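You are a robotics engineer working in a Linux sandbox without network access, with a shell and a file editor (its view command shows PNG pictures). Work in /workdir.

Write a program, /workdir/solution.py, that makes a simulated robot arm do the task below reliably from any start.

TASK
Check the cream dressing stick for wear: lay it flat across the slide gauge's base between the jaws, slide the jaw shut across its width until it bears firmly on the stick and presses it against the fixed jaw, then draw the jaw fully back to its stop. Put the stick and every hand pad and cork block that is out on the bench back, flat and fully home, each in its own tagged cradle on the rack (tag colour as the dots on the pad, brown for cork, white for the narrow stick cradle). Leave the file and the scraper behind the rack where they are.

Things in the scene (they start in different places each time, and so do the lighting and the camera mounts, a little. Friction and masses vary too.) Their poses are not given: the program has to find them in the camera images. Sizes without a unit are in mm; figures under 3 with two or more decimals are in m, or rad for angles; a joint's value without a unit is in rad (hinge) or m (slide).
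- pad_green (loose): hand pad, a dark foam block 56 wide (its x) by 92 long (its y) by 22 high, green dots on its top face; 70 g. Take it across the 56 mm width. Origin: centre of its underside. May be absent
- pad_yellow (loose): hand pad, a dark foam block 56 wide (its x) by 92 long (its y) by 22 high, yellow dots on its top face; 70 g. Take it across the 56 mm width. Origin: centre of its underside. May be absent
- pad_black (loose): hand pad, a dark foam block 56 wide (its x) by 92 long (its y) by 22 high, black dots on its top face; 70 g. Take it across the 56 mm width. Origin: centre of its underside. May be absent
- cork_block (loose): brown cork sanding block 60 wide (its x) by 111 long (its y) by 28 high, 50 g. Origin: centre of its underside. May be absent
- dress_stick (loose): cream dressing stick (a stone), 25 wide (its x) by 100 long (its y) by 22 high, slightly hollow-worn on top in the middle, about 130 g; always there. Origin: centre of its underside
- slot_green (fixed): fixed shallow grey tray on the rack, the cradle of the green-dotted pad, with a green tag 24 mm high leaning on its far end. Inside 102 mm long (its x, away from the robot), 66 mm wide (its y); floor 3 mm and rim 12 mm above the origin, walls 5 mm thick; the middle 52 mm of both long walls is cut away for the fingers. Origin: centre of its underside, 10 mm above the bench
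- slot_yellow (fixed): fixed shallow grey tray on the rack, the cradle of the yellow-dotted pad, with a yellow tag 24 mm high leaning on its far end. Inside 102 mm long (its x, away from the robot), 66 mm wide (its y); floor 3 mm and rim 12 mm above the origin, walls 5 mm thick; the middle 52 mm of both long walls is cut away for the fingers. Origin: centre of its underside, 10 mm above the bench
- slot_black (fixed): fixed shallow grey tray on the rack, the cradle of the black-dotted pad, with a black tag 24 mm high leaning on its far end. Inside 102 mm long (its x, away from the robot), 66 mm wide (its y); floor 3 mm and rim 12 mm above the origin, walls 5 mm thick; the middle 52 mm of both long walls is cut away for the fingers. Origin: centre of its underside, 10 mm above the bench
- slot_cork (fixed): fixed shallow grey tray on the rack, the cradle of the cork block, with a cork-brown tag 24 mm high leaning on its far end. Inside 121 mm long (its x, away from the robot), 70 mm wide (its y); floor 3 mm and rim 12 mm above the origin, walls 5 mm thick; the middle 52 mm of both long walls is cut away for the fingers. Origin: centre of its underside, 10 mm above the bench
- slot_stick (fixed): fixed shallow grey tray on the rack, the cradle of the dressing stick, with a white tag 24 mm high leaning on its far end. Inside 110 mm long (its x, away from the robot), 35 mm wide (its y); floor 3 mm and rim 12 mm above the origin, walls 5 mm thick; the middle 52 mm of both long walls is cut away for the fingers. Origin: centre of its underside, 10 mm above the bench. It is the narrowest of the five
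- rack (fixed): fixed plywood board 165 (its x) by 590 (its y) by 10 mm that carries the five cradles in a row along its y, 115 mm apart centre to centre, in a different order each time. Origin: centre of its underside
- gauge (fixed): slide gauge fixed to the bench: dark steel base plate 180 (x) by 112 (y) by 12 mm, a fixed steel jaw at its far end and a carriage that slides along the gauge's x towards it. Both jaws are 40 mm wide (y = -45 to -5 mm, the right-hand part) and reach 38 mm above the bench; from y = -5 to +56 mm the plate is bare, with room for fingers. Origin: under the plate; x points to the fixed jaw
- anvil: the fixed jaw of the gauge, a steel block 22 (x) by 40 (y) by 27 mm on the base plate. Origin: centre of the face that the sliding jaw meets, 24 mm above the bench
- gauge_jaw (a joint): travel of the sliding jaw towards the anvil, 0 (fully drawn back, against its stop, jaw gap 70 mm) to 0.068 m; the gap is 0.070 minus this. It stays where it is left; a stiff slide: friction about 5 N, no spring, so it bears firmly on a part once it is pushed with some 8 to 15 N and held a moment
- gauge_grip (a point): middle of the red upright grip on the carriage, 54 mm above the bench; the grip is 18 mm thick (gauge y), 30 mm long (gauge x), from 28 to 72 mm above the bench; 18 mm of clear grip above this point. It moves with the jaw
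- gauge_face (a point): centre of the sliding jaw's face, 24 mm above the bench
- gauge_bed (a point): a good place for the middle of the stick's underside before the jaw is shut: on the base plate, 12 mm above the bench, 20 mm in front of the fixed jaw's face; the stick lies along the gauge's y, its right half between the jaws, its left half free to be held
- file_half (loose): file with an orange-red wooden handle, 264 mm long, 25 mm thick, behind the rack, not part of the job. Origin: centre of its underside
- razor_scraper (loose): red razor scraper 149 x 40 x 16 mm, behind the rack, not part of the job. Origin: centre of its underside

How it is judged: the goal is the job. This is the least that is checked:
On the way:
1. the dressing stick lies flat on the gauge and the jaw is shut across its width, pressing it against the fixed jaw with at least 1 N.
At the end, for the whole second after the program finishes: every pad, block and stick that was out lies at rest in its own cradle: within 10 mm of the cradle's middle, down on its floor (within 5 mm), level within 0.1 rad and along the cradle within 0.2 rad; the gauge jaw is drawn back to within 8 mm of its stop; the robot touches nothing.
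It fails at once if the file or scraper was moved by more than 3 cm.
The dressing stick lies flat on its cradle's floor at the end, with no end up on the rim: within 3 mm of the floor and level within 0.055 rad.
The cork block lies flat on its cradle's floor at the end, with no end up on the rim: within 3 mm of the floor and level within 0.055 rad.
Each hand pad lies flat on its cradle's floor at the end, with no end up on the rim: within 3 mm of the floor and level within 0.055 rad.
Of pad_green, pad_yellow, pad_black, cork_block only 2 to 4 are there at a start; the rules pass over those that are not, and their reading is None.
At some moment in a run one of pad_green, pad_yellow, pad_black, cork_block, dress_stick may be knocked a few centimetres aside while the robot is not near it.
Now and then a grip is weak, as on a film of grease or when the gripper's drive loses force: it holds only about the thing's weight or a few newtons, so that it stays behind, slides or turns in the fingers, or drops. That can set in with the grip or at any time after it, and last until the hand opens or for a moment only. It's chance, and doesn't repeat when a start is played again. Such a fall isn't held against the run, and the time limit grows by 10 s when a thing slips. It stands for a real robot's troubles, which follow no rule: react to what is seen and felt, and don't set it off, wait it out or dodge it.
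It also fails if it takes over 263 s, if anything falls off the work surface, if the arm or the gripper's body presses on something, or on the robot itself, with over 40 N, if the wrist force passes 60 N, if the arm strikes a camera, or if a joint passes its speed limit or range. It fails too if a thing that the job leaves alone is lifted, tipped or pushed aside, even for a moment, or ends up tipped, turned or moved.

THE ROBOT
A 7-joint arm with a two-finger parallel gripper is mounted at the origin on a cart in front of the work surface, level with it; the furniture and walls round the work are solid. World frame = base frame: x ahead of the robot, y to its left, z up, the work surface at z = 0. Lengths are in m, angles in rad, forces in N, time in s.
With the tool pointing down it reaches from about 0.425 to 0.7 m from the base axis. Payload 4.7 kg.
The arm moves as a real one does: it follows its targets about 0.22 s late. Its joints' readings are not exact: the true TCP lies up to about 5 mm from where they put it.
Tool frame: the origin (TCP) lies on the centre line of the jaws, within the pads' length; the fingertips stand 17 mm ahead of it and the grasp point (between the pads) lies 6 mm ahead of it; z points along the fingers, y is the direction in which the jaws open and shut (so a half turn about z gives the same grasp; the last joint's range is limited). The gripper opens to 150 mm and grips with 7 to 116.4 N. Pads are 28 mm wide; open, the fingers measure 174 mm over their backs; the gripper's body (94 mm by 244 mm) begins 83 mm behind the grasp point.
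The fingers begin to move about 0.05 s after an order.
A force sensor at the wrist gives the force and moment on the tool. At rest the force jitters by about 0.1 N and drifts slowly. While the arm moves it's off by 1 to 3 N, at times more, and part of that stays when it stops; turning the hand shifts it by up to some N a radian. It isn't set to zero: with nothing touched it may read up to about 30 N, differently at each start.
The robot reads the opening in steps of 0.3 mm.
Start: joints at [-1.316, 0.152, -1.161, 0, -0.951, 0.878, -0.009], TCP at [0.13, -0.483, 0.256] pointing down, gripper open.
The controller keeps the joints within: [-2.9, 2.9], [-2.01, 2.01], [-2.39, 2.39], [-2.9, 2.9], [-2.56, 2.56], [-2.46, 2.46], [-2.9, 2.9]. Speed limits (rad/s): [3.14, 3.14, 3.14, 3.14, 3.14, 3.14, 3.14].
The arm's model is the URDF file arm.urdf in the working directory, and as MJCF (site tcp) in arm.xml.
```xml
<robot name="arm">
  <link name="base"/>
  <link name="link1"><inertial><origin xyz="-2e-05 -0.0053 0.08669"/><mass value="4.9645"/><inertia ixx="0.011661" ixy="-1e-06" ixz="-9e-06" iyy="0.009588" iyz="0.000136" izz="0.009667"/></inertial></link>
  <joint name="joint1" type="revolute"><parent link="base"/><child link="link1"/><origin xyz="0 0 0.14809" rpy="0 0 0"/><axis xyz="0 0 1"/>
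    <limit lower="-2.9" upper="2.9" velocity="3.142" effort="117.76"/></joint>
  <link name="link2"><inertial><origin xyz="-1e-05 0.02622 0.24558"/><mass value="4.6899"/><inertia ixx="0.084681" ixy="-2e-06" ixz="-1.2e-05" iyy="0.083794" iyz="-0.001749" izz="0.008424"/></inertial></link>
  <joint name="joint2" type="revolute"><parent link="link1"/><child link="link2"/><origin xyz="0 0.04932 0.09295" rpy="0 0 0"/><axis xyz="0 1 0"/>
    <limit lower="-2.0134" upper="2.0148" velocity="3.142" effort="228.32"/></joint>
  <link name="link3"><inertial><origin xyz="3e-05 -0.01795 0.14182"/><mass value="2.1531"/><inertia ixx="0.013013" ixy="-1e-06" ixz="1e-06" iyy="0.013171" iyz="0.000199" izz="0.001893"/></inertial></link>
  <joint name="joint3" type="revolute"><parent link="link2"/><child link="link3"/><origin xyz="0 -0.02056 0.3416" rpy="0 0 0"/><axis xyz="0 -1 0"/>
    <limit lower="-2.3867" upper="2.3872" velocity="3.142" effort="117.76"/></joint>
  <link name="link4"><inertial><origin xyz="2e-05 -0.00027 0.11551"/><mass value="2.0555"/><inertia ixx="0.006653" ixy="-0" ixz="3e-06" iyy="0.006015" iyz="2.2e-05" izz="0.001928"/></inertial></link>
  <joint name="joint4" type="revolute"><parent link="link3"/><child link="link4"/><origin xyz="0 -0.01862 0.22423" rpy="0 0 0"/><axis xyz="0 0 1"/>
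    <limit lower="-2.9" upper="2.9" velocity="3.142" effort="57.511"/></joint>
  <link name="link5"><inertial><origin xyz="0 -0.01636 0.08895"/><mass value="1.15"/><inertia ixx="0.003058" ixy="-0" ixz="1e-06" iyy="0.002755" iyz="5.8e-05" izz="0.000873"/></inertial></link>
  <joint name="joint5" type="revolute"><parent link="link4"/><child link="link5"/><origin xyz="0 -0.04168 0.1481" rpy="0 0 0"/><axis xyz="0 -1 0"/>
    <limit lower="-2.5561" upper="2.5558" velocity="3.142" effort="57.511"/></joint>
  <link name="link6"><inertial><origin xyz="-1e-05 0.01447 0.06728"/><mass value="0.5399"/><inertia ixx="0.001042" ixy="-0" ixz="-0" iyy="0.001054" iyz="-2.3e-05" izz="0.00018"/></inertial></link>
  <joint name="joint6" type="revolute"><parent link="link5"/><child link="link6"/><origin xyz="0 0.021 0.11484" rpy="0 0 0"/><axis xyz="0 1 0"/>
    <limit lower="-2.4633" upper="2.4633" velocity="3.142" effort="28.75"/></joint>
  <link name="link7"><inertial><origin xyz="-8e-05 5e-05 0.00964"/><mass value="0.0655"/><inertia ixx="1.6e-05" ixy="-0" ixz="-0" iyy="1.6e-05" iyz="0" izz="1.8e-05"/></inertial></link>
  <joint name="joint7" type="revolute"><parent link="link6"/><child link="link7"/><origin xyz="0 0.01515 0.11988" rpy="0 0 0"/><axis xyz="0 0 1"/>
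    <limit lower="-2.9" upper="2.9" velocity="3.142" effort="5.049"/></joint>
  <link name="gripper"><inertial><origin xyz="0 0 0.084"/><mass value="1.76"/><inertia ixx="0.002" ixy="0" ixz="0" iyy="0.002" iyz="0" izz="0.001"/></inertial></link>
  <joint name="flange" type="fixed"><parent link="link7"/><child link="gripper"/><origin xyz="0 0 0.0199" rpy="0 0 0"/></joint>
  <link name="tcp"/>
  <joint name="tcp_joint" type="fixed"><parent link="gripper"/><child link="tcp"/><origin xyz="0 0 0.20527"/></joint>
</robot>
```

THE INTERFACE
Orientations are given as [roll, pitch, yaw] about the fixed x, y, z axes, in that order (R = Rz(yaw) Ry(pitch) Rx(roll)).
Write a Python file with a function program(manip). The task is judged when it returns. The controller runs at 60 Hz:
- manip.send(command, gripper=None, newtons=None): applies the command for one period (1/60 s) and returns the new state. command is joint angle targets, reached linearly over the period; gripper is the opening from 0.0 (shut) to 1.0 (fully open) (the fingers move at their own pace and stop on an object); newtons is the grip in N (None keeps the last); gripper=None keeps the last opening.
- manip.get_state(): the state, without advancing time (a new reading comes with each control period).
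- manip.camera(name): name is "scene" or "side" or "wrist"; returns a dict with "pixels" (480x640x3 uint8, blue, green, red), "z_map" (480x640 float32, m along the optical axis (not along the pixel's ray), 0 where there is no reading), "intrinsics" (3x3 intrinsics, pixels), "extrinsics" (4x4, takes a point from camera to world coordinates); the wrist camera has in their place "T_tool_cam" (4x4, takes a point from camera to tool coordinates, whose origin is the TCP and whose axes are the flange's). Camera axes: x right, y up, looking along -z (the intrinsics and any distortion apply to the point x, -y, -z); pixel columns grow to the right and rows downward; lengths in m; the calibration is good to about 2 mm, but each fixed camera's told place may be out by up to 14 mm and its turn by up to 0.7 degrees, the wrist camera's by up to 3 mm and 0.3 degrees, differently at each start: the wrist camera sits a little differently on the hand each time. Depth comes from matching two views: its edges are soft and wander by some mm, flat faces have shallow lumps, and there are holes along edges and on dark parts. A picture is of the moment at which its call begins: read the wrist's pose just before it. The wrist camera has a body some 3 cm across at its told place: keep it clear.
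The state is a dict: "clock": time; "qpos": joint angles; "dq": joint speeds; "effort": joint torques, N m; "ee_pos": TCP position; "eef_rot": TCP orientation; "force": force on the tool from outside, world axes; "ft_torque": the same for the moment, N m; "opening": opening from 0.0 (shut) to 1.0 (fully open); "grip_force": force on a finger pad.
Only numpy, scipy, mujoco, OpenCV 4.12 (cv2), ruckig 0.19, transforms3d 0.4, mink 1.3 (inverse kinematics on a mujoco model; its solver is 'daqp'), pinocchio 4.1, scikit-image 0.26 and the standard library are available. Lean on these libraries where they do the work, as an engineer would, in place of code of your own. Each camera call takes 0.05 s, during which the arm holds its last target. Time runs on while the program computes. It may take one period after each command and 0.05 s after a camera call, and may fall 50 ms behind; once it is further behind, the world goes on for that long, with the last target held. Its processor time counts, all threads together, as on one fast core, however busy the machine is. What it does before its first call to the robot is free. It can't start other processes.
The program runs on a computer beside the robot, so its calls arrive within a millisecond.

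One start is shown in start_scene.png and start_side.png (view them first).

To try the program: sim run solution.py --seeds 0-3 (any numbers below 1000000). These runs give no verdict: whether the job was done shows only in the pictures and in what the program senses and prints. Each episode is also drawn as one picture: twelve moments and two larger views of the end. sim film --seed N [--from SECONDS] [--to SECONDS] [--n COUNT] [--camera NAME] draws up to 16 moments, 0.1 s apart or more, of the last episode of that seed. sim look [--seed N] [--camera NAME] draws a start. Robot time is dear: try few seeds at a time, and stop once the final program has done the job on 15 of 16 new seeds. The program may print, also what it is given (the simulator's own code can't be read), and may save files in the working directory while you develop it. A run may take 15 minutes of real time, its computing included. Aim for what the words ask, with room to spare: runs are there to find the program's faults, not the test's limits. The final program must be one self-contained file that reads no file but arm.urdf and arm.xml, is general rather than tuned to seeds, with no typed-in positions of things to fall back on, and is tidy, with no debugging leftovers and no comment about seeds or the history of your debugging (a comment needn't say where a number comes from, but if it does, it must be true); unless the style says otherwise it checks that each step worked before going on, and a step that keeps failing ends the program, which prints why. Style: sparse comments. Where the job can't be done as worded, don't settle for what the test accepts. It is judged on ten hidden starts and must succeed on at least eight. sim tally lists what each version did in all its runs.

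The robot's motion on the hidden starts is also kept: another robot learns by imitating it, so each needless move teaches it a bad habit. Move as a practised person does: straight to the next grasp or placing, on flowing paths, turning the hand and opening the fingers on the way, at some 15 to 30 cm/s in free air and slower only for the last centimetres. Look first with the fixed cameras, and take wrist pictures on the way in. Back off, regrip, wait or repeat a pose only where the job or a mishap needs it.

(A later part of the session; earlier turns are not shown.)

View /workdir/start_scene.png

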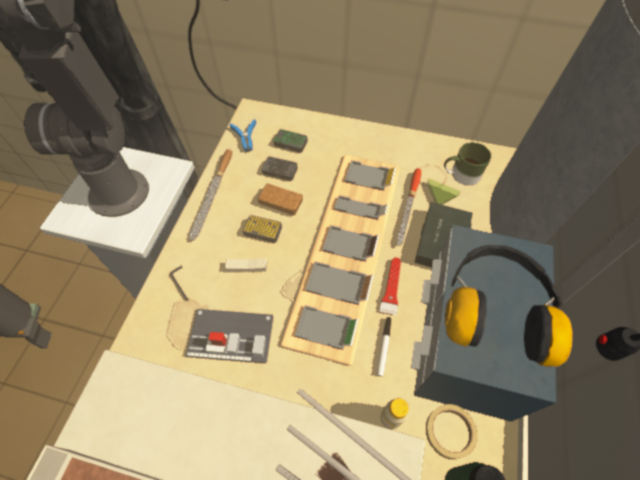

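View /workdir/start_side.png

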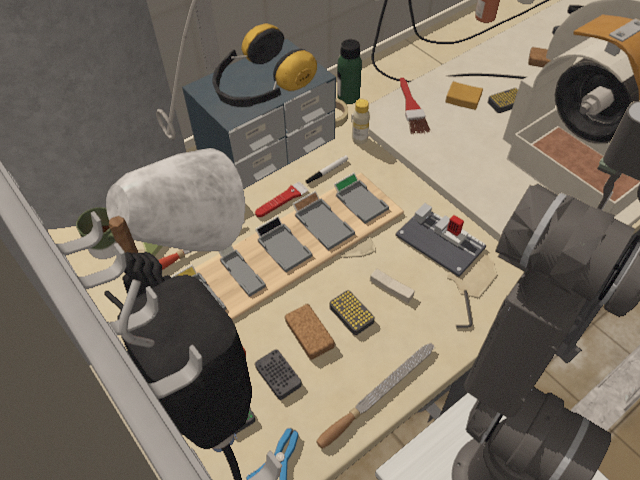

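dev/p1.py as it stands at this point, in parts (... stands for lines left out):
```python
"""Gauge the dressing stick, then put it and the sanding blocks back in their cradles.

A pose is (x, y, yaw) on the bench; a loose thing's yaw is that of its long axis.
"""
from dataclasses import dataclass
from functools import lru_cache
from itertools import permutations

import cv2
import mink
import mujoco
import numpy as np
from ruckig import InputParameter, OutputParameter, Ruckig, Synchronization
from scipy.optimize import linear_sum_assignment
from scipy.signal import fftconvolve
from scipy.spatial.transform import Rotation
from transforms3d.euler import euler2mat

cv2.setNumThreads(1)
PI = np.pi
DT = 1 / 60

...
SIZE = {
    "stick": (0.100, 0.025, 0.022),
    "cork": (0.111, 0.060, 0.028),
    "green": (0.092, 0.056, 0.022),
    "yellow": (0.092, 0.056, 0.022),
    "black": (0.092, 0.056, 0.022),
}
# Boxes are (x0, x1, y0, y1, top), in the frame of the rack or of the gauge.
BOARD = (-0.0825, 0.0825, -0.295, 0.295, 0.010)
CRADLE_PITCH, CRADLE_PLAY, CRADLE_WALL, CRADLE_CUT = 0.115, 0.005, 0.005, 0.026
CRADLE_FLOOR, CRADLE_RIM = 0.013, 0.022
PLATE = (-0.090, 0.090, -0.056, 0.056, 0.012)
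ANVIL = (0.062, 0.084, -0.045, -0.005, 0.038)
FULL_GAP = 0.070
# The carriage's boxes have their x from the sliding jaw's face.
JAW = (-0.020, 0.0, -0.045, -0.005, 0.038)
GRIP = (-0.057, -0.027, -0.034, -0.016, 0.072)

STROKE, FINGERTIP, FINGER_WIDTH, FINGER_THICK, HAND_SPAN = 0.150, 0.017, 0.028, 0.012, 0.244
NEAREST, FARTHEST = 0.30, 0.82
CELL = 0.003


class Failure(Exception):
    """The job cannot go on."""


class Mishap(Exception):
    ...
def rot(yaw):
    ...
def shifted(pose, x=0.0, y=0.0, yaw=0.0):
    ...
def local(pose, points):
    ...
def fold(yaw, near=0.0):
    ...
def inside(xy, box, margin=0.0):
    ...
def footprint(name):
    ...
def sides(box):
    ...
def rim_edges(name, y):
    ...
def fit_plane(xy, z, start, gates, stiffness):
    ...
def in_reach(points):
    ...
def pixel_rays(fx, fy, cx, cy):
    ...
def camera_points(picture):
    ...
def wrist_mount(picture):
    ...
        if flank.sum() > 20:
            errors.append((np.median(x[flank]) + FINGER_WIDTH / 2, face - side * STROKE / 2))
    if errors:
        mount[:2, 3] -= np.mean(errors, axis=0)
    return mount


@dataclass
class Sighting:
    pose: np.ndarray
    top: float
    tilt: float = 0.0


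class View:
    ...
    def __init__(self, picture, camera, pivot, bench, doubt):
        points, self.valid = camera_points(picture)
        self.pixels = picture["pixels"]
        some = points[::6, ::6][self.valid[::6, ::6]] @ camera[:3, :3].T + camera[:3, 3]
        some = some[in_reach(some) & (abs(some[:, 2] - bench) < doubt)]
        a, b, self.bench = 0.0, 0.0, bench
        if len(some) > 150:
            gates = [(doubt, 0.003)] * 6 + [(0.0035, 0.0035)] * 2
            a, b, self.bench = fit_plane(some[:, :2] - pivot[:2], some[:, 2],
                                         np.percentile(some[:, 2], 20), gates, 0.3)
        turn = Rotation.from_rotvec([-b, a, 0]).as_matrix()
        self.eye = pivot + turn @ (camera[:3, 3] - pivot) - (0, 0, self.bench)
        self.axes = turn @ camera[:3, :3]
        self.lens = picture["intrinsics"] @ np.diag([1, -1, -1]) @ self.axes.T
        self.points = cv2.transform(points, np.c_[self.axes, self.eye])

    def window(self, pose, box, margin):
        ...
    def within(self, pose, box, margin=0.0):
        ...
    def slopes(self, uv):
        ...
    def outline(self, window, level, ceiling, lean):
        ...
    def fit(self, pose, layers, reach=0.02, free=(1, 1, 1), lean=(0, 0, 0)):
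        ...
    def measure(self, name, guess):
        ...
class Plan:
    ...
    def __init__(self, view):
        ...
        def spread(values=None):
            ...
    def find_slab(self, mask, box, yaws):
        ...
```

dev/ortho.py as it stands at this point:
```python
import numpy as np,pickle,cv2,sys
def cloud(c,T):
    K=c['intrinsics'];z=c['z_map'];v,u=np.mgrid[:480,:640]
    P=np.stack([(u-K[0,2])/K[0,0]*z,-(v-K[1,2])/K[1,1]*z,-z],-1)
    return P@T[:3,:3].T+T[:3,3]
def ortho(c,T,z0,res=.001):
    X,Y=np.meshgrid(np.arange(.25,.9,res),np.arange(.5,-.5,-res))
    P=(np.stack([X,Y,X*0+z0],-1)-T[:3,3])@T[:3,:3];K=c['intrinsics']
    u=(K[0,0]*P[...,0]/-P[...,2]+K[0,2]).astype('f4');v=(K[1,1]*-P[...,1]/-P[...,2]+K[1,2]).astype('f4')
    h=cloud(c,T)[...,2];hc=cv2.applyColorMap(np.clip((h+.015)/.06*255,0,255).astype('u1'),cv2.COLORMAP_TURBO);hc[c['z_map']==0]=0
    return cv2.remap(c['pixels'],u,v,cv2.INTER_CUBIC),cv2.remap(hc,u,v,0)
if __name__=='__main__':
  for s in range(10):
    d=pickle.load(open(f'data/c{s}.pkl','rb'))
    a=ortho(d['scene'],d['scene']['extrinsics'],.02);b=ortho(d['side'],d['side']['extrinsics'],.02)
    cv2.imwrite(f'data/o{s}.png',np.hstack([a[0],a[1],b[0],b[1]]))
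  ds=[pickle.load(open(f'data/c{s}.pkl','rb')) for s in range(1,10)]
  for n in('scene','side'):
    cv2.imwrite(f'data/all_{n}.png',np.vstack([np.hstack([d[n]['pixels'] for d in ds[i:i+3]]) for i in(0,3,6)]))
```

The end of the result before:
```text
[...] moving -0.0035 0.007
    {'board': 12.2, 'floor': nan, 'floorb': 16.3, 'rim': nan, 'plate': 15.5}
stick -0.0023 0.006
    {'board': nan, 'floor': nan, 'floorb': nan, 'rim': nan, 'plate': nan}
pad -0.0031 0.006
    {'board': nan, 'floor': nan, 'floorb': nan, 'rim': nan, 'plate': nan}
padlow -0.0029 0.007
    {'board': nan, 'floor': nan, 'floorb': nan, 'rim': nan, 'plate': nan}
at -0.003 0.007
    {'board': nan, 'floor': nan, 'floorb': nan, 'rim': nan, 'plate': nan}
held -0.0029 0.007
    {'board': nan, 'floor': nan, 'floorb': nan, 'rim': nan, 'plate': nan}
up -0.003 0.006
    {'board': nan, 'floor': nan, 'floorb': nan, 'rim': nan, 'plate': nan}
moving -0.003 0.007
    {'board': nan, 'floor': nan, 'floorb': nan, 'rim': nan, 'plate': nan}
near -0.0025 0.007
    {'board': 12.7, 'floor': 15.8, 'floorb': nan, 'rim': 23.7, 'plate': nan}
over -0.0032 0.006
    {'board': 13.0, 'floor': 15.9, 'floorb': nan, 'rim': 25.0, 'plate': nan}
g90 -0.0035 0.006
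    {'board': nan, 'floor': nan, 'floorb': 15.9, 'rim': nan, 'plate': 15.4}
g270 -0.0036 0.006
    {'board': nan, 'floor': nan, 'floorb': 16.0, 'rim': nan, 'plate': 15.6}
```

```bash
cd /workdir; python3 - <<'E'
s=open('dev/p1.py').read()
s=s.replace("ANVIL = (0.062, 0.084,","ANVIL = (0.061, 0.083,").replace("GRIP = (-0.057, -0.027,","CARRIAGE = (-0.068, 0.0, -0.045, -0.005, 0.028)\nGRIP = (-0.055, -0.025,")
s=s.replace('''STROKE, FINGERTIP, FINGER_WIDTH, FINGER_THICK, HAND_SPAN = 0.150, 0.017, 0.028, 0.012, 0.244
NEAREST, FARTHEST = 0.30, 0.82
CELL = 0.003
''','''STROKE, FINGERTIP, FINGER_WIDTH, FINGER_THICK = 0.150, 0.017, 0.028, 0.012
HAND_SPAN, HAND_DEPTH = 0.244, 0.094

NEAREST, FARTHEST = 0.30, 0.82
CELL = 0.003
BENCH_SINK = 0.0028  # in depth pictures the bare bench lies this far below what stands on it
# Shades relative to the cradles' grey: log brightness, log red/green, log green/blue.
THING_SHADE = {
    "stick": (0.33, -0.02, 0.10),
    "cork": (-0.15, 0.28, 0.43),
    "green": (-0.48, -0.26, 0.25),
    "yellow": (-0.25, 0.09, 0.55),
    "black": (-0.50, 0.02, 0.04),
}
TAG_SHADE = {
    "stick": (0.32, 0.0, 0.05),
    "cork": (-0.08, 0.23, 0.30),
    "green": (-0.30, -0.55, 0.42),
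    "yellow": (0.0, 0.11, 0.80),
    "black": (-0.95, 0.0, 0.0),
}

SPEED, CREEP, TOUCH = 0.26, 0.035, 0.010
CRUISE = 0.10
GRIP_FORCE, PRESS_FORCE, STOP_FORCE = 50.0, 13.0, 10.0
BITE = 0.015  # how far the fingertips reach below a thing's top
STICK_OFFSET, STICK_ON_BED = 0.008, 0.007  # keep the fingers clear of the jaws and of the rims
ATTEMPTS = 6
''')
s=s.replace('''        some = some[in_reach(some) &''','''        some[:, 2] += BENCH_SINK
        some = some[in_reach(some) &''')
s=s.replace('''@dataclass
class Sighting''','''def shade_error(colour, grey, shade):
    b, g, r = np.moveaxis(np.log((colour + 5.0) / (grey + 5.0)), -1, 0)
    return np.sqrt((0.35 * ((b + g + r) / 3 - shade[0])) ** 2 + (2 * (r - g - shade[1])) ** 2
                   + (0.8 * (g - b - shade[2])) ** 2)


@dataclass
class Sighting''')
s+='''
    def blobs(self, mask):
        mask = cv2.morphologyEx(np.uint8(mask), cv2.MORPH_OPEN, np.ones((3, 3), np.uint8))
        for contour in cv2.findContours(mask, cv2.RETR_EXTERNAL, cv2.CHAIN_APPROX_SIMPLE)[0]:
            if cv2.contourArea(contour) * CELL ** 2 > 0.0008:
                yield np.nonzero(cv2.drawContours(np.zeros_like(mask), [contour], 0, 1, -1))

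    def find_things(self, raised, grey, names):
        """Name the raised blobs by size and shade; blobs that touch are parted by shade."""
        label = np.full(self.shape, -1)
        colour = cv2.GaussianBlur(self.colour * raised[..., None], (0, 0), 1.3)[raised]
        colour /= cv2.GaussianBlur(np.float32(raised), (0, 0), 1.3)[raised][:, None]
        label[raised] = np.argmin([shade_error(colour, grey, THING_SHADE[n]) for n in names], 0)
        matches = []
        for penalty, mask in [(0, raised)] + [(0.15, label == k) for k in range(len(names))]:
            for cells in self.blobs(mask):
                xy, top = self.xy[cells], np.percentile(self.height[cells], 60)
                spread, axes = np.linalg.eigh(np.cov(xy.T))
                size = np.sqrt(12 * spread[::-1])
                pose = np.array([*xy.mean(0), np.arctan2(axes[1, 1], axes[0, 1])])
                colour = np.median(self.colour[cells], axis=0)
                for name in names:
                    misfit = abs(size - SIZE[name][:2]).max()
                    tint = shade_error(colour, grey, THING_SHADE[name])
                    if misfit < 0.017 and tint < 0.38:
                        matches.append((penalty + tint + 10 * misfit, name, Sighting(pose, top)))
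        found = {}
        for _, name, seen in sorted(matches, key=lambda match: match[0]):
            if name not in found and all(distance(seen.pose, other.pose) > 0.025
                                         for other in found.values()):
                found[name] = seen
        return found


class FixedCamera:
    """A fixed camera, with the rack and the gauge where this camera sees them."""

    def __init__(self, manip, name, other=None):
        self.manip, self.name = manip, name
        self.first = view = self.view()
        rack, gauge = (other.rack, other.gauge) if other else self.find_fixtures(Plan(view))
        self.rack, rack_support = view.fit(rack, [(0.004, sides(BOARD))], 0.035)
        self.gauge, gauge_support = view.fit(gauge, [(0.005, sides(PLATE))], 0.035)
        if not other and min(*rack_support, *gauge_support) < 0.015:
            raise Failure("the rack or the gauge is not to be seen")
        floors = [view.within(self.rack, (-0.03, 0.03, y - 0.01, y + 0.01, CRADLE_FLOOR))[2]
                  for y in CRADLE_YS]
        self.grey = np.median(np.vstack(floors), axis=0)

    def view(self):
        picture = self.manip.camera(self.name)
        return View(picture, picture["extrinsics"], picture["extrinsics"][:3, 3], 0.0, 0.035)

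    @staticmethod
    def find_fixtures(plan):
        raised = plan.height > 0.004
        rack = plan.find_slab(raised & (plan.height < 0.022), BOARD, np.linspace(-0.4, 0.4, 17))
        bright = plan.colour.mean(2)
        dark = (bright < 0.7 * np.median(bright[plan.seen])) & ~inside(local(rack, plan.xy), BOARD)
        return rack, plan.find_slab(raised & dark & (plan.height < 0.018), PLATE,
                                    np.linspace(-0.8, 0.8, 17))

    def tag_errors(self):
        """How unlike each cradle's tag is to each colour; NaN where the tag is hidden."""
        errors = np.full((len(CRADLE_YS), len(SIZE)), np.nan)
        for row, y in zip(errors, CRADLE_YS):
            _, z, colour = self.first.within(self.rack, (0.045, 0.09, y - 0.015, y + 0.015, TAG_TOP))
            colour = colour[(z > 0.020) & (z < TAG_TOP + 0.005)]
            if len(colour) > 15:
                row[:] = [np.percentile(shade_error(colour, self.grey, TAG_SHADE[name]), 15)
                          for name in SIZE]
        return errors

    def jaw_face(self):
        xy, z, colour = self.first.within(self.gauge, (*PLATE[:4], GRIP[4]))
        red = (abs(z - GRIP[4]) < 0.008) & (colour[:, 2] > 1.6 * colour[:, 1])
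        if red.sum() < 10:
            raise Failure("the gauge's red grip is not to be seen")
        return np.mean(xy[red, 0]) - (GRIP[0] + GRIP[1]) / 2

    def left_wall(self):
        x, y, z = self.first.points[::3, ::3][self.first.valid[::3, ::3]].T
        wall = y[(x > NEAREST) & (x < FARTHEST) & (y > 0) & (z > 0.08) & (z < 0.25)]
        return np.median(wall) if len(wall) > 200 else np.inf


# ---------------------------------------------------------------- motion

class Axes:
    """A jerk-limited path that can be given a new target at any time."""

    def __init__(self, start, acceleration):
        self.ruckig = Ruckig(len(start), DT)
        self.input, self.output = InputParameter(len(start)), OutputParameter(len(start))
        self.input.synchronization = Synchronization.Phase
        self.input.max_acceleration = acceleration
        self.input.max_jerk = [5 * a for a in acceleration]
        self.reset(start)

    def reset(self, position):
        self.input.current_position = list(position)
        self.input.current_velocity = self.input.current_acceleration = [0.0] * len(position)
        self.aim(position, [SPEED] * len(position))

    def aim(self, target, speed, arrival=0.0):
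        self.input.target_position, self.input.max_velocity = list(target), speed
        self.input.target_velocity = [arrival] * len(target)
        self.left = np.inf

    def step(self):
        self.ruckig.update(self.input, self.output)
        self.output.pass_to_input(self.input)
        self.left = self.output.trajectory.duration - self.output.time

    @property
    def now(self):
        return np.array(self.input.current_position)

    @property
    def target(self):
        return np.array(self.input.target_position)


class Arm:
    """The hand, pointing down. Its yaw is the way the camera sticks out; z is above the bench."""

    def __init__(self, manip):
        model = mujoco.MjModel.from_xml_path("arm.xml")
        self.joints = mink.Configuration(model)
        self.limits = [mink.ConfigurationLimit(model, min_distance_from_limits=0.03)]
        self.hand = mink.FrameTask("tcp", "site", 1.0, 0.5)
        self.posture = mink.PostureTask(model, np.array([0, 1, 1, 4, 1, 1, 0]) * 1e-3, gain=0.05)
        self.manip, self.state = manip, manip.get_state()
        self.joints.update(self.state["qpos"])
        self.posture.set_target(self.state["qpos"])
        self.bench, self.doubt = 0.0, 0.012
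        self.floor = 0.0
        self.path = Axes(self.pose, [0.6, 0.6, 3.5])
        self.lift = Axes([self.z], [0.7])
        self.fingers, self.held = STROKE, None
        self.rest_force = self.state["force"]
        self.mount = wrist_mount(manip.camera("wrist"))

    @property
    def pose(self):
        return np.array([*self.state["ee_pos"][:2], self.state["eef_rot"][2] % (2 * PI) - PI])

    @property
    def z(self):
        return self.state["ee_pos"][2] - self.floor

    @property
    def opening(self):
        return self.state["opening"] * STROKE

    @property
    def firm(self):
        return self.state["grip_force"] > 0.5 * GRIP_FORCE

    def view(self):
        self.state = self.manip.get_state()
        picture = self.manip.camera("wrist")
        tool = np.eye(4)
        tool[:3, :3], tool[:3, 3] = euler2mat(*self.state["eef_rot"]), self.state["ee_pos"]
        view = View(picture, tool @ self.mount, tool[:3, 3], self.bench, self.doubt)
        self.bench, self.doubt = view.bench, 0.007
        return view

    def step(self):
        self.path.step()
        self.lift.step()
        self.floor += 0.1 * (self.bench - self.floor)
        x, y, yaw = self.path.now
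        self.hand.set_target(mink.SE3.from_rotation_and_translation(
            mink.SO3.from_matrix(euler2mat(PI, 0, yaw + PI)),
            np.array([x, y, self.lift.now[0] + self.floor])))
        rate = mink.solve_ik(self.joints, [self.hand, self.posture], DT, "daqp",
                             damping=1e-9, limits=self.limits)
        self.joints.integrate_inplace(rate / max(1.0, abs(rate).max() / 2.5), DT)
        self.state = self.manip.send(self.joints.q, self.fingers / STROKE, GRIP_FORCE)
        self.rest_force = 0.97 * self.rest_force + 0.03 * self.state["force"]
        if self.held and self.opening < self.held - 0.006:
            self.held = None
            raise Mishap("it slipped out of the fingers")

    def ticks(self, seconds):
        for _ in range(round(seconds / DT)):
            self.step()
            yield

    def until(self, done, seconds):
        return any(done() for _ in self.ticks(seconds))

    def aim(self, pose, speed=SPEED):
        way = abs(pose[:2] - self.path.now[:2]) + 1e-9
        speed *= way.max() / np.linalg.norm(way)
        self.path.aim(pose, [speed, speed, 1.5])

    def aim_z(self, z, speed=0.2, arrival=0.0):
        self.lift.aim([z], [speed], arrival)

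    def halt(self):
        """Give way at once to something touched."""
        self.path.reset(self.pose)
        self.lift.reset([self.z])

    def detour(self, goal):
        """A point to pass if the straight way comes too near the base."""
        start = self.path.now
        way = goal - start
        share = -start[:2] @ way[:2] / (way[:2] @ way[:2] + 1e-9)
        via = start + share * way
        radius = np.linalg.norm(via[:2])
        if 0.15 < share < 0.85 and radius < 0.37:
            return np.array([*via[:2] * 0.41 / radius, via[2]])
        return None

    def fly(self, goal, cruise, hover, clear=0.0, tolerance=0.002):
        """Rise, cross and come down over goal in one sweep, setting off sideways at clear.

        Yields after each period, so that the caller can look and aim anew on the way.
        """
        via = self.detour(goal)
        if self.lift.now[0] > cruise:
            seconds = max(distance(goal, self.pose) / SPEED, 0.5)
            self.aim_z(cruise, np.clip((self.lift.now[0] - cruise) / seconds, 0.03, 0.2))
        else:
            self.aim_z(cruise)
        self.until(lambda: self.lift.now[0] > min(clear, cruise) - 0.01, 2)
        self.aim(goal if via is None else via)
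        sinking = False
        for _ in self.ticks(10):
            if np.linalg.norm(self.state["force"] - self.rest_force) > 22:
                self.halt()
                raise Mishap("the hand met something on its way")
            if via is not None and self.path.left < 0.65:
                via = None
                self.aim(goal)
            yield
            if self.path.left < 0.47 and not sinking:
                sinking = True
                self.aim_z(hover)
            if (self.path.left < 0.15 and distance(self.pose, self.path.target) < tolerance
                    and abs(self.pose[2] - self.path.target[2]) < 10 * tolerance):
                return
        raise Mishap("the hand did not get there")

    def descend(self, hover, z, feel=False):
        """Go down to z, slowly from hover; with feel, on until contact. True if it touched."""
        legs = [(hover, 0.2, -CREEP)] if self.lift.now[0] > hover + 0.006 else []
        if feel:
            legs += [(z + 0.002, CREEP, -TOUCH), (z - 0.006, TOUCH, 0.0)]
        else:
            legs += [(z, 1.4 * CREEP, 0.0)]
        for leg in legs:
            self.aim_z(*leg)
            for _ in self.ticks(6):
                limit = 3.5 if self.z < hover else 7.0
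                if self.state["force"][2] - self.rest_force[2] > limit:
                    self.lift.reset([self.z + 0.0003])
                    return True
                if self.lift.left < DT and (leg[2] or self.z < leg[0] + 0.002):
                    break
        return False

    def close(self):
        self.fingers = 0.0
        return self.until(lambda: self.firm, 0.7) and all(self.firm for _ in self.ticks(0.07))

    def open(self, width):
        self.fingers, self.held = width, None
        if not self.until(lambda: self.opening > width - 0.004, 2):
            raise Mishap("the fingers did not open")


# ---------------------------------------------------------------- the job

@dataclass
class Grasp:
    pose: np.ndarray
    z: float
    width: float
    opening: float
    offset: float  # of the thing's middle, ahead of the TCP
    usable: bool  # False if it only serves to bring the thing into the open


class Job:
    def __init__(self, manip):
        self.arm = Arm(manip)
        self.scene = FixedCamera(manip, "scene")
        self.side = FixedCamera(manip, "side", self.scene)
        self.rack, self.gauge = self.scene.rack, self.scene.gauge
        self.rack_measured = False
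        self.face, self.wall = self.scene.jaw_face(), self.scene.left_wall()
        errors = np.ma.masked_invalid([self.scene.tag_errors(), self.side.tag_errors()])
        _, places = linear_sum_assignment(errors.mean(0).filled(1.0).T)
        self.cradle_y = dict(zip(SIZE, CRADLE_YS[places]))
        plan = Plan(self.scene.first)
        self.things = self.spot(self.side, Plan(self.side.first), list(SIZE))
        self.things.update(self.spot(self.scene, plan, list(SIZE)))
        if "stick" not in self.things:
            raise Failure("the dressing stick is not to be seen")
        fixed = plan.height > 0.006
        for name, thing in self.things.items():
            fixed &= ~inside(local(thing.pose, plan.xy), footprint(name), 0.02)
        self.clutter = np.c_[plan.xy[fixed], plan.height[fixed]]
        self.laid = self.pressed = self.drawn_back = False
        self.home, self.unchecked = set(), None
        self.current, self.grasp = "stick", None

    # What is where

    def cradle(self, name):
        return shifted(self.rack, 0, self.cradle_y[name])

    @property
    def gap(self):
        return ANVIL[0] - self.face

    def bias(self, camera):
        """What to add to a fixed camera's positions to agree with the wrist camera."""
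        share = 0.7 * self.rack_measured
        return (share * (self.rack - camera.rack) + (1 - share) * (self.gauge - camera.gauge))[:2]

    def uprights(self):
        carriage = shifted(self.gauge, self.face)
        boxes = [(self.gauge, ANVIL), (carriage, JAW), (carriage, CARRIAGE), (carriage, GRIP)]
        for name, (length, width, _) in SIZE.items():
            foot = length / 2 + CRADLE_PLAY + CRADLE_WALL
            boxes.append((self.cradle(name), (foot, foot + 0.02, -width / 2 - CRADLE_PLAY,
                                              width / 2 + CRADLE_PLAY, TAG_TOP)))
        return boxes

    def spot(self, camera, plan, names):
        bias = self.bias(camera)
        raised = plan.height > 0.011
        xy, z = plan.xy[raised] + bias, plan.height[raised]
        on_rack = local(self.rack, xy)
        fixed = inside(on_rack, BOARD, 0.008) & (z < CRADLE_RIM + 0.003)
        fixed |= inside(local(self.gauge, xy), PLATE, 0.008) & (z < PLATE[4] + 0.011)
        fixed |= on_rack[:, 0] > BOARD[1]
        for pose, box in self.uprights():
            fixed |= inside(local(pose, xy), box, 0.005) & (z < box[4] + 0.008)
        raised[raised] = ~fixed
        found = plan.find_things(raised, camera.grey, names)
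        for thing in found.values():
            thing.pose[:2] += bias
        return found

    def survey(self, camera):
        """Note what has moved; returns the names of all that is in sight."""
        found = self.spot(camera, Plan(camera.view()), list(self.things))
        for name, seen in found.items():
            known = self.things[name]
            if (distance(seen.pose, known.pose) > (0.02 if name in self.home else 0.012)
                    or abs(fold(seen.pose[2] - known.pose[2])) > 0.25
                    or abs(seen.top - known.top) > 0.008):
                self.things[name] = seen
                self.home.discard(name)
        return set(found)

    def read_rack(self, view, name):
        near = [(other, y) for other, y in self.cradle_y.items()
                if abs(y - self.cradle_y[name]) < 1.5 * CRADLE_PITCH]
        rims = [edge for other, y in near for edge in rim_edges(other, y - self.cradle_y[name])]
        pose, support = view.fit(self.cradle(name), [((CRADLE_FLOOR + CRADLE_RIM) / 2, rims)])
        if min(support) < 0.04:
            return False
        self.rack, self.rack_measured = shifted(pose, 0, -self.cradle_y[name]), True
        return True

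    def read_gauge(self, view):
        pose, support = view.fit(self.gauge, [(0.005, sides(PLATE)), (0.026, sides(ANVIL))], 0.028)
        if min(support) < 0.04:
            return False
        self.gauge = pose
        carriage, support = view.fit(shifted(pose, self.face),
                                     [(0.033, sides(JAW)), (0.058, sides(GRIP))], 0.012, (1, 0, 0))
        if support[0] < 0.015:
            return False
        self.face = local(pose, carriage)[0]
        return True

    def read_thing(self, view, name):
        seen = view.measure(name, self.things[name])
        if seen:
            self.things[name] = seen
        return seen

    def read_hand(self, view, name):
        """Check how the thing sits in the fingers, and allow for a slide along them."""
        arm, grasp, (length, width, _) = self.arm, self.grasp, SIZE[name]
        top = arm.state["ee_pos"][2] - view.bench + self.things[name].top - grasp.z
        end = length / 2 + grasp.offset
        nose = (0.022, end - 0.004, 0.003 - width / 2, width / 2 - 0.003, top)
        window = view.window(arm.pose, nose, 0.0)
        points = view.points[window][view.valid[window]]
        points = points[points[:, 2] < top + 0.05]
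        crossing = view.eye + (points - view.eye) * (view.eye[2] - top) / (view.eye[2] - points[:, 2:])
        off = abs(points[inside(local(arm.pose, crossing), nose), 2] - top) > 0.006
        if len(off) > 100 and off.mean() > 0.6:
            raise Mishap("it turned or slid in the fingers")
        box = (end - length, end, -width / 2, width / 2, top)
        pose, support = view.fit(arm.pose, [(top - 0.014, sides(box)[1:])], 0.02, (1, 0, 0))
        slide = local(arm.pose, pose)[0]
        if support[0] > 0.008 and abs(slide) > 0.0025:
            grasp.offset += slide
            if abs(grasp.offset) > 0.0105 or name == "stick" and abs(slide) > 0.004:
                raise Mishap("it slid along the fingers")

    def check_home(self):
        name, self.unchecked = self.unchecked, None
        view = self.arm.view()
        self.read_rack(view, name)
        seen = self.read_thing(view, name)
        if not (seen and self.is_home(name)):
            self.current = name
            self.home.discard(name)
            raise Mishap("it does not lie flat in its cradle")

    def is_home(self, name):
        thing, cradle = self.things[name], self.cradle(name)
        return (distance(thing.pose, cradle) < 0.009 and thing.tilt < 0.05
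                and abs(fold(thing.pose[2] - cradle[2])) < 0.15
                and abs(thing.top - CRADLE_FLOOR - SIZE[name][2]) < 0.0035)

    # Planning

    def obstacles(self, name):
        """Points (x, y, top) on everything that the fingers must miss."""
        boxes = self.uprights() + [(thing.pose, (*footprint(other)[:4], thing.top))
                                   for other, thing in self.things.items() if other != name]
        points = self.clutter + (*self.bias(self.scene), 0)
        points = [points[~inside(local(self.rack, points), BOARD, 0.015)
                         & ~inside(local(self.gauge, points), PLATE, 0.015)]]
        for pose, (x0, x1, y0, y1, top) in boxes:
            xy = np.mgrid[x0:x1:14j, y0:y1:10j].reshape(2, -1).T @ rot(pose[2]).T + pose[:2]
            points.append(np.c_[xy, np.full(len(xy), top)])
        return np.vstack(points)

    def plan_grasp(self, name):
        thing, (length, width, _) = self.things[name], SIZE[name]
        stick = name == "stick"
        middle = thing.pose.copy()
        middle[2] = fold(middle[2], self.gauge[2] - PI / 4 if stick else self.rack[2])
        tips = thing.top - BITE
        if inside(local(self.rack, middle), BOARD, 0.025):
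            tips = max(tips, min(CRADLE_RIM + 0.002, thing.top - 0.008))
        elif stick and self.laid:
            middle[:2] -= 0.002 * rot(self.gauge[2])[:, 0]  # closing eases it off the fixed jaw
        points = self.obstacles(name)
        points = points[(points[:, 2] > tips - 0.002) & (abs(points[:, :2] - middle[:2]).max(1) < 0.1)]
        wall = self.wall + self.bias(self.scene)[1]
        options = [(0.0, offset, True) for offset in ([STICK_OFFSET] if stick else [0, 0.007, -0.007])]
        options += [(0.0, 0.02, False), (0.0, -0.02, False),
                    (fold(middle[2] + PI / 2, -PI / 4) - middle[2], 0.0, False),
                    (0.0, 0.035, False), (0.0, -0.035, False)]
        for turn, offset, usable in options:
            pose, span = shifted(middle, -offset, 0, turn), length if turn else width
            hand = (HAND_SPAN * abs(np.cos(pose[2])) + HAND_DEPTH * abs(np.sin(pose[2]))) / 2
            x, y = abs(local(pose, points)).T
            beside = y[(x < FINGER_WIDTH / 2 + 0.002) & (y > span / 2 - 0.005)]
            room = np.min(beside, initial=1.0) - span / 2 - FINGER_THICK
            if room > 0.005 and pose[1] + hand < wall - 0.002:
                return Grasp(pose, tips + FINGERTIP, span, span + 2 * min(room * 0.55, 0.010),
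                             offset, usable)
        return None

    def free_spot(self, name):
        """The nearest place on the bench with room all round."""
        points = np.vstack([self.obstacles(name)[:, :2], self.clutter[::3, :2]])
        spots = np.mgrid[0.36:0.7:0.01, -0.4:0.4:0.01].reshape(2, -1).T
        spots = spots[(np.linalg.norm(spots, axis=1) > 0.41) & (local(self.rack, spots)[:, 0] < 0)
                      & (spots[:, 1] < self.wall - HAND_SPAN / 2 - 0.04)]
        room = np.minimum(cKDTree(points).query(spots, distance_upper_bound=0.08)[0], 0.075)
        return spots[np.argmax(30 * room - np.linalg.norm(spots - self.arm.pose[:2], axis=1))]

    def next_thing(self):
        """The first of the shortest round, but things astray on the rack before all others."""
        def cost(order):
            stops = [self.arm.pose] + [self.cradle(name) for name in order]
            return rank[order[0]] + sum(distance(stop, self.things[name].pose)
                                        for stop, name in zip(stops, order))

        rank = {}
        for name in self.things.keys() - self.home:
            grasp = self.plan_grasp(name)
            rank[name] = (9 if not grasp else 3 * (not grasp.usable)) \\
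                - 5 * inside(local(self.rack, self.things[name].pose), BOARD, 0.04)
        return min(permutations(sorted(rank)), key=cost)[0]

    def headroom(self, goal):
        """How high the lowest thing that moves must pass on the way to goal."""
        way = np.linspace(self.arm.pose[:2], goal[:2], 40)
        grip = shifted(self.gauge, self.face + GRIP[1], GRIP[3])
        tops = [TAG_TOP] + [thing.top for thing in self.things.values()]
        if np.linalg.norm(way - grip[:2], axis=1).min() < 0.11:
            tops.append(GRIP[4])
        return max(tops) + 0.012

    # Steps

    def travel(self, goal, cruise, hover, tolerance):
        """Fly with an empty hand, checking the last placing on the way out."""
        arm = self.arm
        start = arm.pose
        cruise = max(cruise, self.headroom(goal) + FINGERTIP)
        clear = arm.lift.now[0] + BITE + 0.008 if arm.z < cruise - 0.015 else 0.0
        for _ in arm.fly(goal, cruise, hover, clear, tolerance):
            if self.unchecked and (distance(arm.pose, start) > 0.085 or arm.path.left < 0):
                self.check_home()
            yield

    def reach_for(self, name):
        """Fly to just above a thing, measuring it on the way in."""
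        def planned():
            grasp = self.plan_grasp(name)
            if not grasp:
                raise Mishap("there is no room for the fingers")
            return grasp

        arm, grasp, seen = self.arm, planned(), None
        hover = self.things[name].top + FINGERTIP + 0.008
        to_gauge = np.inf
        for _ in self.travel(grasp.pose, hover + 0.053, hover, 0.003):
            if arm.z > hover + 0.02:
                arm.fingers = grasp.opening
            to_gauge, before = distance(arm.pose, self.gauge), to_gauge
            if self.gauge is self.scene.gauge and before < to_gauge < 0.25:
                self.read_gauge(arm.view())
                for thing in self.things.values():
                    thing.pose[:2] += self.bias(self.scene)
            # The camera's bracket hides what is under the hand and to its right.
            ahead, left = local(arm.pose, self.things[name].pose)
            in_view = -0.03 < ahead < 0.07 and 0.02 - SIZE[name][1] / 2 < left < 0.085
            if not seen and (in_view and arm.z > hover + 0.02 or distance(arm.pose, grasp.pose) < 0.006):
                seen = self.read_thing(arm.view(), name)
                if not seen:
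                    raise Mishap("it is not where it was")
                grasp = planned()
                arm.aim(grasp.pose)
        arm.fingers = grasp.opening
        return grasp, hover

    def pick(self, name):
        arm = self.arm
        grasp, hover = self.reach_for(name)
        self.grasp = grasp
        for _ in range(3):
            if arm.descend(hover, grasp.z) and arm.z > grasp.z + 0.004:
                raise Mishap("a finger landed on something")
            if arm.close():
                if abs(arm.opening - grasp.width) > 0.006:
                    raise Mishap("the fingers did not close on its sides")
                grasp.z = arm.z
                arm.aim_z(grasp.z + 0.06)
                if not arm.until(lambda: not arm.firm, 0.15):
                    break
            print(f"{name}: the grip is weak; gripping again")
            arm.aim_z(grasp.z)
            arm.open(grasp.opening)
        else:
            raise Mishap("the grip stays weak")
        arm.held = arm.opening
        if name == "stick":
            self.laid = False
        if not grasp.usable:
            raise Mishap("it is hemmed in and must be moved into the open first")

    def carry(self, name, target, read, floor, edge):
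        """Carry the held thing to target() and lower it; returns how far short it stopped."""
        arm, grasp = self.arm, self.grasp
        hang = grasp.z - self.things[name].top + SIZE[name][2]
        hover = edge + 0.007 + hang
        around = [top for x, y, top in self.obstacles(name)[::3]
                  if abs(x - grasp.pose[0]) < 0.06 and abs(y - grasp.pose[1]) < 0.06]
        clear = max(grasp.z + 0.022, max(around, default=0.0) + hang)
        looks, sure = [0.075, 0.045, 0.02], False
        goal = shifted(target(), -grasp.offset)
        for _ in arm.fly(goal, self.headroom(goal) + hang, hover, clear):
            if not sure and looks and distance(arm.pose, goal) < looks[0]:
                looks.pop(0)
                view = arm.view()
                self.read_hand(view, name)
                sure = read(view)
                arm.aim(shifted(target(), -grasp.offset))
        if not sure:
            raise Mishap("the place for it could not be made out")
        arm.descend(hover, floor + hang, feel=True)
        return arm.z - floor - hang

    def let_go(self, name, floor):
        arm, grasp = self.arm, self.grasp
        turn = PI / 2 if grasp.width > SIZE[name][1] else 0.0
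        self.things[name] = Sighting(shifted(arm.pose, grasp.offset, 0, turn), floor + SIZE[name][2])
        self.grasp = None
        arm.open(grasp.width + 0.018)

    def set_down(self, name):
        arm = self.arm
        goal = np.array([*self.free_spot(name), arm.path.now[2]])
        hang = self.grasp.z - self.things[name].top + SIZE[name][2]
        cruise = self.headroom(goal) + hang + 0.03  # it may hang lower than it was taken
        for _ in arm.fly(goal, cruise, hang + 0.05, cruise, 0.006):
            pass
        arm.descend(hang + 0.05, hang, feel=True)
        self.let_go(name, 0.0)

    def lay_stick(self):
        def bed():
            return shifted(self.gauge, ANVIL[0] - min(0.019, self.gap / 2), STICK_ON_BED, -PI / 2)

        def read(view):
            return self.read_gauge(view) and self.gap > 0.031

        self.pick("stick")
        if self.carry("stick", bed, read, PLATE[4], ANVIL[4]) > 0.008:
            raise Mishap("it did not go down between the jaws")
        self.let_go("stick", PLATE[4])
        self.laid = True

    def check_laid(self, view):
        seen = self.read_thing(view, "stick")
        x, y = local(self.gauge, self.things["stick"].pose)
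        if not (seen and self.face < x < ANVIL[0] and abs(y - STICK_ON_BED) < 0.012
                and abs(fold(seen.pose[2] - self.gauge[2] - PI / 2)) < 0.2
                and abs(seen.top - PLATE[4] - SIZE["stick"][2]) < 0.004):
            self.laid = False
            raise Mishap("it does not lie flat between the jaws")

    def slide_jaw(self, face, force, dwell):
        """Slide the held jaw until it bears with force, its face at about the given x."""
        arm, grip = self.arm, GRIP[1] - GRIP[0]
        lead = self.face - local(self.gauge, arm.pose)[0]
        sense = np.sign(face - self.face)
        way = np.array([*rot(self.gauge[2])[:, 0] * sense, 0.0])
        start = arm.path.now
        end = start + way * sense * (face - lead - local(self.gauge, start)[0])
        arm.aim(end - 0.002 * way, 0.07)
        feeling, borne, push = False, 0.0, 0.0
        for _ in arm.ticks(8):
            self.face = local(self.gauge, arm.pose)[0] + lead
            if not arm.firm or abs(arm.opening - grip) > 0.004:
                raise Mishap("the hold on the gauge's grip gave way")
            push += 0.4 * ((self.slack_force - arm.state["force"])[:2] @ way[:2] - push)
            if not feeling and (arm.path.left < 0.08 or push > 20):
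                feeling = True
                if push > 20:
                    arm.halt()
            if feeling:
                # What the arm still lags behind its target will become force too.
                lag = (arm.path.now - arm.pose) @ way
                rate = np.clip(0.0011 * (force - push), -0.02, 0.008 if lag < 0.008 else 0.001)
                arm.path.reset(arm.path.now + way * rate * DT)
                there = sense * (self.face - face) > -0.004
                borne = borne + DT if push > force - 1.5 else 0.0
                if borne > dwell and there:
                    return
                if borne > 1.5 or sense * (self.face - face) > 0.008:
                    break
        raise Mishap("the jaw did not come to bear where it should")

    def work_gauge(self):
        """Shut the jaw on the stick, if that is due, and draw it back to its stop."""
        def handle():
            return shifted(self.gauge, self.face + (GRIP[0] + GRIP[1]) / 2,
                           (GRIP[2] + GRIP[3]) / 2, -PI / 2)

        arm, opening = self.arm, GRIP[1] - GRIP[0] + 0.018
        hover = GRIP[4] + FINGERTIP + 0.006
        looked = False
        for _ in arm.fly(handle(), hover + 0.012, hover, hover - 0.012, 0.003):
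            if arm.z > hover - 0.02:
                arm.fingers = opening
            if not looked and distance(arm.pose, handle()) < 0.035:
                looked, view = True, arm.view()
                self.read_gauge(view)
                if self.laid and not self.pressed:
                    self.check_laid(view)
                arm.aim(handle())
        if arm.descend(hover, GRIP[4] - 0.020 + FINGERTIP):
            raise Mishap("a finger landed on the gauge's grip")
        self.slack_force = arm.rest_force
        for _ in range(3):
            try:
                if not arm.close():
                    raise Mishap("the hold on the gauge's grip is weak")
                if self.laid and not self.pressed:
                    self.slide_jaw(ANVIL[0] - SIZE["stick"][1], PRESS_FORCE, 0.5)
                    self.pressed = True
                    y = local(self.gauge, self.things["stick"].pose)[1]
                    self.things["stick"].pose = shifted(self.gauge, ANVIL[0] - SIZE["stick"][1] / 2,
                                                        y, -PI / 2)
                self.slide_jaw(ANVIL[0] - FULL_GAP, STOP_FORCE, 0.05)
                self.face, self.drawn_back = ANVIL[0] - FULL_GAP, self.pressed
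                return
            except Mishap as mishap:
                if arm.firm:
                    raise
                print(f"gauge: {mishap}; gripping again")
            finally:
                arm.halt()
                arm.open(opening)
        raise Mishap("the hold on the gauge's grip stays weak")

    def stow(self, name):
        self.pick(name)
        short = self.carry(name, lambda: self.cradle(name), lambda view: self.read_rack(view, name),
                           CRADLE_FLOOR, CRADLE_RIM)
        if short > 0.013:
            raise Mishap("it did not go down into its cradle")
        self.let_go(name, CRADLE_FLOOR)
        self.home.add(name)
        self.unchecked = name
        if self.home != set(self.things):
            self.survey(self.scene)

    def withdraw(self):
        for _ in self.travel(shifted(self.arm.path.now, -0.10), CRUISE + 0.03, CRUISE + 0.03, 0.01):
            pass
        self.survey(self.scene)

    def recover(self, name):
        """Free the hand, and find the thing again from where the cameras can see it."""
        arm = self.arm
        if arm.held:
            self.set_down(name)
        elif self.grasp:
            self.things[name].pose[:2] = shifted(arm.pose, self.grasp.offset)[:2]
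            self.things[name].pose[2] += arm.pose[2] - self.grasp.pose[2]
            arm.fingers, self.grasp = self.grasp.opening, None
        last = np.array([*self.things[name].pose[:2], arm.pose[2]])
        for ahead, left, z in ((0.03, 0.05, 0.13), (0.07, -0.13, 0.16), (-0.02, 0.16, 0.16)):
            goal = shifted(last, -ahead, -left)
            goal[1] = min(goal[1], self.wall - HAND_SPAN / 2 - 0.04)
            goal[:2] *= np.clip(np.hypot(*goal[:2]), 0.38, 0.68) / np.hypot(*goal[:2])
            for _ in self.travel(goal, z, z, 0.01):
                pass
            view = arm.view()
            if (name in self.survey(self.scene) and self.read_thing(view, name)
                    or name in self.survey(self.side) and self.read_thing(view, name)
                    or self.read_thing(view, name)):
                if self.drawn_back and self.read_rack(view, name) and self.is_home(name):
                    self.home.add(name)
                return
            last[:2] = self.things[name].pose[:2]
        raise Failure(f"{name}: it is nowhere to be seen lying flat")

    def advance(self):
        """Do the next step; False once there is none."""
        if not self.drawn_back:
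            if self.laid or self.pressed or self.gap < 0.033:
                self.work_gauge()
            else:
                self.lay_stick()
        elif self.home != set(self.things):
            if self.current in self.home:
                self.current = self.next_thing()
            self.stow(self.current)
        elif self.unchecked:
            self.withdraw()
        else:
            return False
        return True

    def run(self):
        mishaps, lost = Counter(), False
        while True:
            try:
                if lost:
                    self.recover(self.current)
                    lost = False
                if not self.advance():
                    return
            except Mishap as mishap:
                print(f"{self.current}: {mishap} ({self.arm.state['clock']:.1f} s)")
                mishaps[self.current] += 1
                if mishaps[self.current] > ATTEMPTS:
                    raise Failure(f"{self.current}: too many mishaps, the last: {mishap}")
                lost = True


def program(manip):
    try:
        job = Job(manip)
        job.run()
        print("Done: stick gauged, jaw drawn back; in their cradles:", ", ".join(sorted(job.home)))
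    except Failure as failure:
        print("Stopped:", failure)
'''
s=s.replace("from dataclasses","from collections import Counter\nfrom dataclasses").replace("from scipy.spatial.tr","from scipy.spatial import cKDTree\nfrom scipy.spatial.tr")
s=s.replace("CRADLE_FLOOR, CRADLE_RIM = 0.013, 0.022","CRADLE_FLOOR, CRADLE_RIM, TAG_TOP = 0.013, 0.022, 0.044\nCRADLE_YS = np.arange(-2, 3) * CRADLE_PITCH")
s=s.replace("def fold(","def distance(a, b):\n    return np.hypot(a[0] - b[0], a[1] - b[1])\n\n\ndef fold(")
open('solution.py','w').write(s)
E
cat > dev/t2.py <<'E'
import sys,pickle,time; sys.path.insert(0,'.')
from solution import *
np.set_printoptions(precision=3,suppress=True,linewidth=220)
class M:
    def __init__(s,d):s.d=d
    def get_state(s):return s.d['state']
    def camera(s,n):return s.d[n]
if __name__=='__main__':
 for s in range(10):
  t=time.process_time();j=Job(M(pickle.load(open(f'data/c{s}.pkl','rb'))));t=time.process_time()-t
  def marg(E):
    c=sorted(sum(E[i,p[i]] for i in range(5)) for p in permutations(range(5)));return round(c[1]-c[0],2)
  print(s,round(t,2),sorted(j.cradle_y,key=j.cradle_y.get),marg(j.scene.tag_errors()),marg(np.nanmean([j.scene.tag_errors(),j.side.tag_errors()],0)),'gap',round(j.gap,4),'wall',round(j.wall,3),j.rack,j.gauge,j.bias(j.side))
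  for c in(j.scene,j.side):
    t=time.process_time();f=j.spot(c,Plan(c.view()),list(SIZE));t=time.process_time()-t
    print('   ',round(t,3),*[f'{n}{f[n].pose[:2]}{fold(f[n].pose[2]):.2f} {f[n].top:.3f}' for n in sorted(f)])
  t=time.process_time();print('   ',[(n,(g:=j.plan_grasp(n)).usable,round(float(g.opening-g.width),3)) for n in j.things],j.next_thing(),round(time.process_time()-t,3),j.free_spot('stick'),round(time.process_time()-t,3))
E
OMP_NUM_THREADS=1 OPENBLAS_NUM_THREADS=1 python3 dev/t2.py
```

```text
0 0.4 ['black', 'green', 'yellow', 'stick', 'cork'] 0.2 0.25 gap 0.0377 wall 0.449 [ 0.658 -0.017 -0.059] [ 0.447 -0.309  0.056] [-0.007 -0.001]
    0.116 black[ 0.429 -0.132]0.09 0.021 cork[0.412 0.192]-0.03 0.027 stick[0.419 0.29 ]0.12 0.017 yellow[0.416 0.086]0.07 0.020
    0.047 black[ 0.43  -0.139]-0.02 0.018 cork[0.415 0.184]-0.08 0.028 yellow[0.417 0.081]0.13 0.021
    [('black', True, 0.02), ('yellow', True, 0.02), ('cork', True, 0.02), ('stick', True, 0.02)] black 0.039 [ 0.41 -0.03] 0.051
1 0.49 ['cork', 'yellow', 'black', 'green', 'stick'] 0.33 0.33 gap 0.043 wall 0.443 [0.662 0.012 0.048] [ 0.445 -0.335  0.176] [0.006 0.002]
    0.05 black[0.403 0.082]-0.04 0.020 green[ 0.444 -0.136]-0.02 0.020 stick[0.409 0.293]0.10 0.019
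    0.046 black[0.409 0.082]0.11 0.020 green[ 0.457 -0.139]-0.04 0.021
    [('black', True, 0.02), ('green', True, 0.02), ('stick', True, 0.02)] green 0.025 [ 0.41 -0.03] 0.037
2 0.25 ['stick', 'black', 'yellow', 'green', 'cork'] 0.29 0.29 gap 0.0467 wall 0.451 [ 0.648 -0.007 -0.046] [ 0.433 -0.309 -0.162] [-0.012 -0.002]
    0.039 black[ 0.418 -0.014]0.14 0.019 cork[ 0.398 -0.128]-0.11 0.028 green[0.443 0.301]0.08 0.017 stick[0.417 0.093]0.18 0.017 yellow[0.415 0.19 ]0.19 0.019
    0.034 black[ 0.427 -0.021]0.09 0.020 cork[ 0.411 -0.135]-0.09 0.027 stick[0.416 0.088]0.17 0.017 yellow[0.416 0.19 ]0.15 0.019
    [('black', True, 0.02), ('stick', True, 0.02), ('cork', True, 0.02), ('yellow', True, 0.02), ('green', True, 0.02)] cork 0.034 [0.49 0.09] 0.041
3 0.23 ['yellow', 'cork', 'black', 'stick', 'green'] 0.34 0.31 gap 0.0403 wall 0.454 [ 0.647 -0.006  0.006] [ 0.428 -0.306 -0.166] [-0.     0.006]
    0.04 cork[0.43  0.201]0.06 0.025 green[ 0.417 -0.119]-0.04 0.022 stick[ 0.439 -0.009]0.15 0.017 yellow[0.445 0.295]0.12 0.022
    0.033 cork[0.448 0.196]0.07 0.026 green[ 0.423 -0.121]-0.03 0.022 stick[ 0.448 -0.009]0.09 0.018
    [('green', True, 0.02), ('stick', True, 0.02), ('cork', True, 0.02), ('yellow', True, 0.02)] green 0.022 [ 0.41 -0.01] 0.031
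4 0.32 ['stick', 'yellow', 'cork', 'black', 'green'] 0.33 0.22 gap 0.0395 wall 0.446 [ 0.655 -0.002 -0.049] [ 0.437 -0.306 -0.091] [-0.004  0.005]
    0.036 black[0.43  0.299]-0.04 0.019 cork[ 0.416 -0.024]-0.07 0.028 green[0.401 0.084]-0.11 0.019 stick[ 0.453 -0.119]0.23 0.018 yellow[0.443 0.189]-0.14 0.020
    0.032 cork[ 0.424 -0.03 ]-0.11 0.027 green[0.411 0.079]-0.08 0.022 stick[ 0.458 -0.129]0.22 0.019 yellow[0.453 0.186]-0.11 0.021
    [('stick', True, 0.02), ('yellow', True, 0.02), ('green', True, 0.02), ('cork', True, 0.02), ('black', True, 0.01)] cork 0.034 [ 0.39 -0.17] 0.042
5 0.24 ['cork', 'yellow', 'black', 'green', 'stick'] 0.37 0.35 gap 0.0486 wall 0.451 [ 0.66   0.012 -0.025] [ 0.447 -0.309  0.09 ] [0.002 0.002]
    0.033 black[ 0.445 -0.021]-0.23 0.020 green[0.427 0.296]-0.06 0.021 stick[ 0.397 -0.119]0.24 0.020
    0.031 black[ 0.443 -0.024]-0.09 0.020 stick[ 0.396 -0.123]0.28 0.018
    [('black', True, 0.02), ('stick', True, 0.02), ('green', True, 0.02)] stick 0.016 [ 0.37 -0.18] 0.023
6 0.22 ['yellow', 'black', 'stick', 'cork', 'green'] 0.29 0.28 gap 0.0306 wall 0.45 [ 0.654 -0.005 -0.01 ] [ 0.438 -0.315 -0.039] [-0.001 -0.005]
    0.035 green[ 0.395 -0.023]-0.11 0.020 stick[0.397 0.09 ]0.34 0.017 yellow[0.445 0.189]0.04 0.021
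    0.035 green[ 0.396 -0.024]0.09 0.019 stick[0.403 0.093]0.28 0.018 yellow[0.451 0.19 ]0.13 0.020
    [('stick', True, 0.02), ('green', True, 0.02), ('yellow', True, 0.02)] stick 0.016 [ 0.37 -0.18] 0.023
7 0.24 ['green', 'stick', 'cork', 'black', 'yellow'] 0.29 0.29 gap 0.0429 wall 0.458 [ 0.654  0.018 -0.038] [ 0.432 -0.3   -0.007] [-0.015  0.   ]
    0.036 black[ 0.422 -0.119]0.03 0.021 stick[0.406 0.299]-0.17 0.017 yellow[0.399 0.091]0.02 0.020
    0.031 black[ 0.423 -0.126]-0.18 0.020 stick[0.387 0.293]-0.25 0.018 yellow[0.393 0.084]0.13 0.019
    [('black', True, 0.02), ('yellow', True, 0.02), ('stick', True, 0.02)] black 0.016 [ 0.46 -0.01] 0.023
8 0.22 ['black', 'cork', 'stick', 'yellow', 'green'] 0.31 0.25 gap 0.048 wall 0.455 [0.66  0.02  0.029] [ 0.442 -0.313  0.037] [0.014 0.014]
    0.036 black[0.427 0.196]-0.10 0.018 green[0.408 0.297]0.10 0.020 stick[0.463 0.092]0.04 0.017 yellow[ 0.423 -0.015]-0.08 0.020
    0.031 black[0.435 0.192]-0.26 0.020 green[0.279 0.307]1.32 0.025 stick[0.466 0.086]-0.02 0.017 yellow[ 0.434 -0.023]-0.16 0.022
    [('stick', True, 0.02), ('black', True, 0.02), ('yellow', True, 0.02), ('green', True, 0.02)] yellow 0.022 [ 0.37 -0.18] 0.029
9 0.24 ['yellow', 'green', 'stick', 'black', 'cork'] 0.28 0.3 gap 0.0441 wall 0.453 [ 0.651 -0.009  0.031] [ 0.433 -0.317 -0.16 ] [-0.021 -0.007]
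    0.055 black[ 0.392 -0.121]-0.03 0.022 cork[0.419 0.301]-0.08 0.026 green[0.398 0.086]-0.25 0.019 stick[0.386 0.187]-0.20 0.018 yellow[ 0.387 -0.013]-0.14 0.019
    0.051 black[ 0.397 -0.133]0.02 0.021 green[0.399 0.078]-0.23 0.020 stick[0.389 0.179]-0.24 0.019 yellow[ 0.39  -0.022]-0.28 0.021
    [('black', True, 0.02), ('stick', True, 0.02), ('yellow', True, 0.02), ('green', True, 0.02), ('cork', True, 0.02)] black 0.055 [ 0.5  -0.19] 0.067
```

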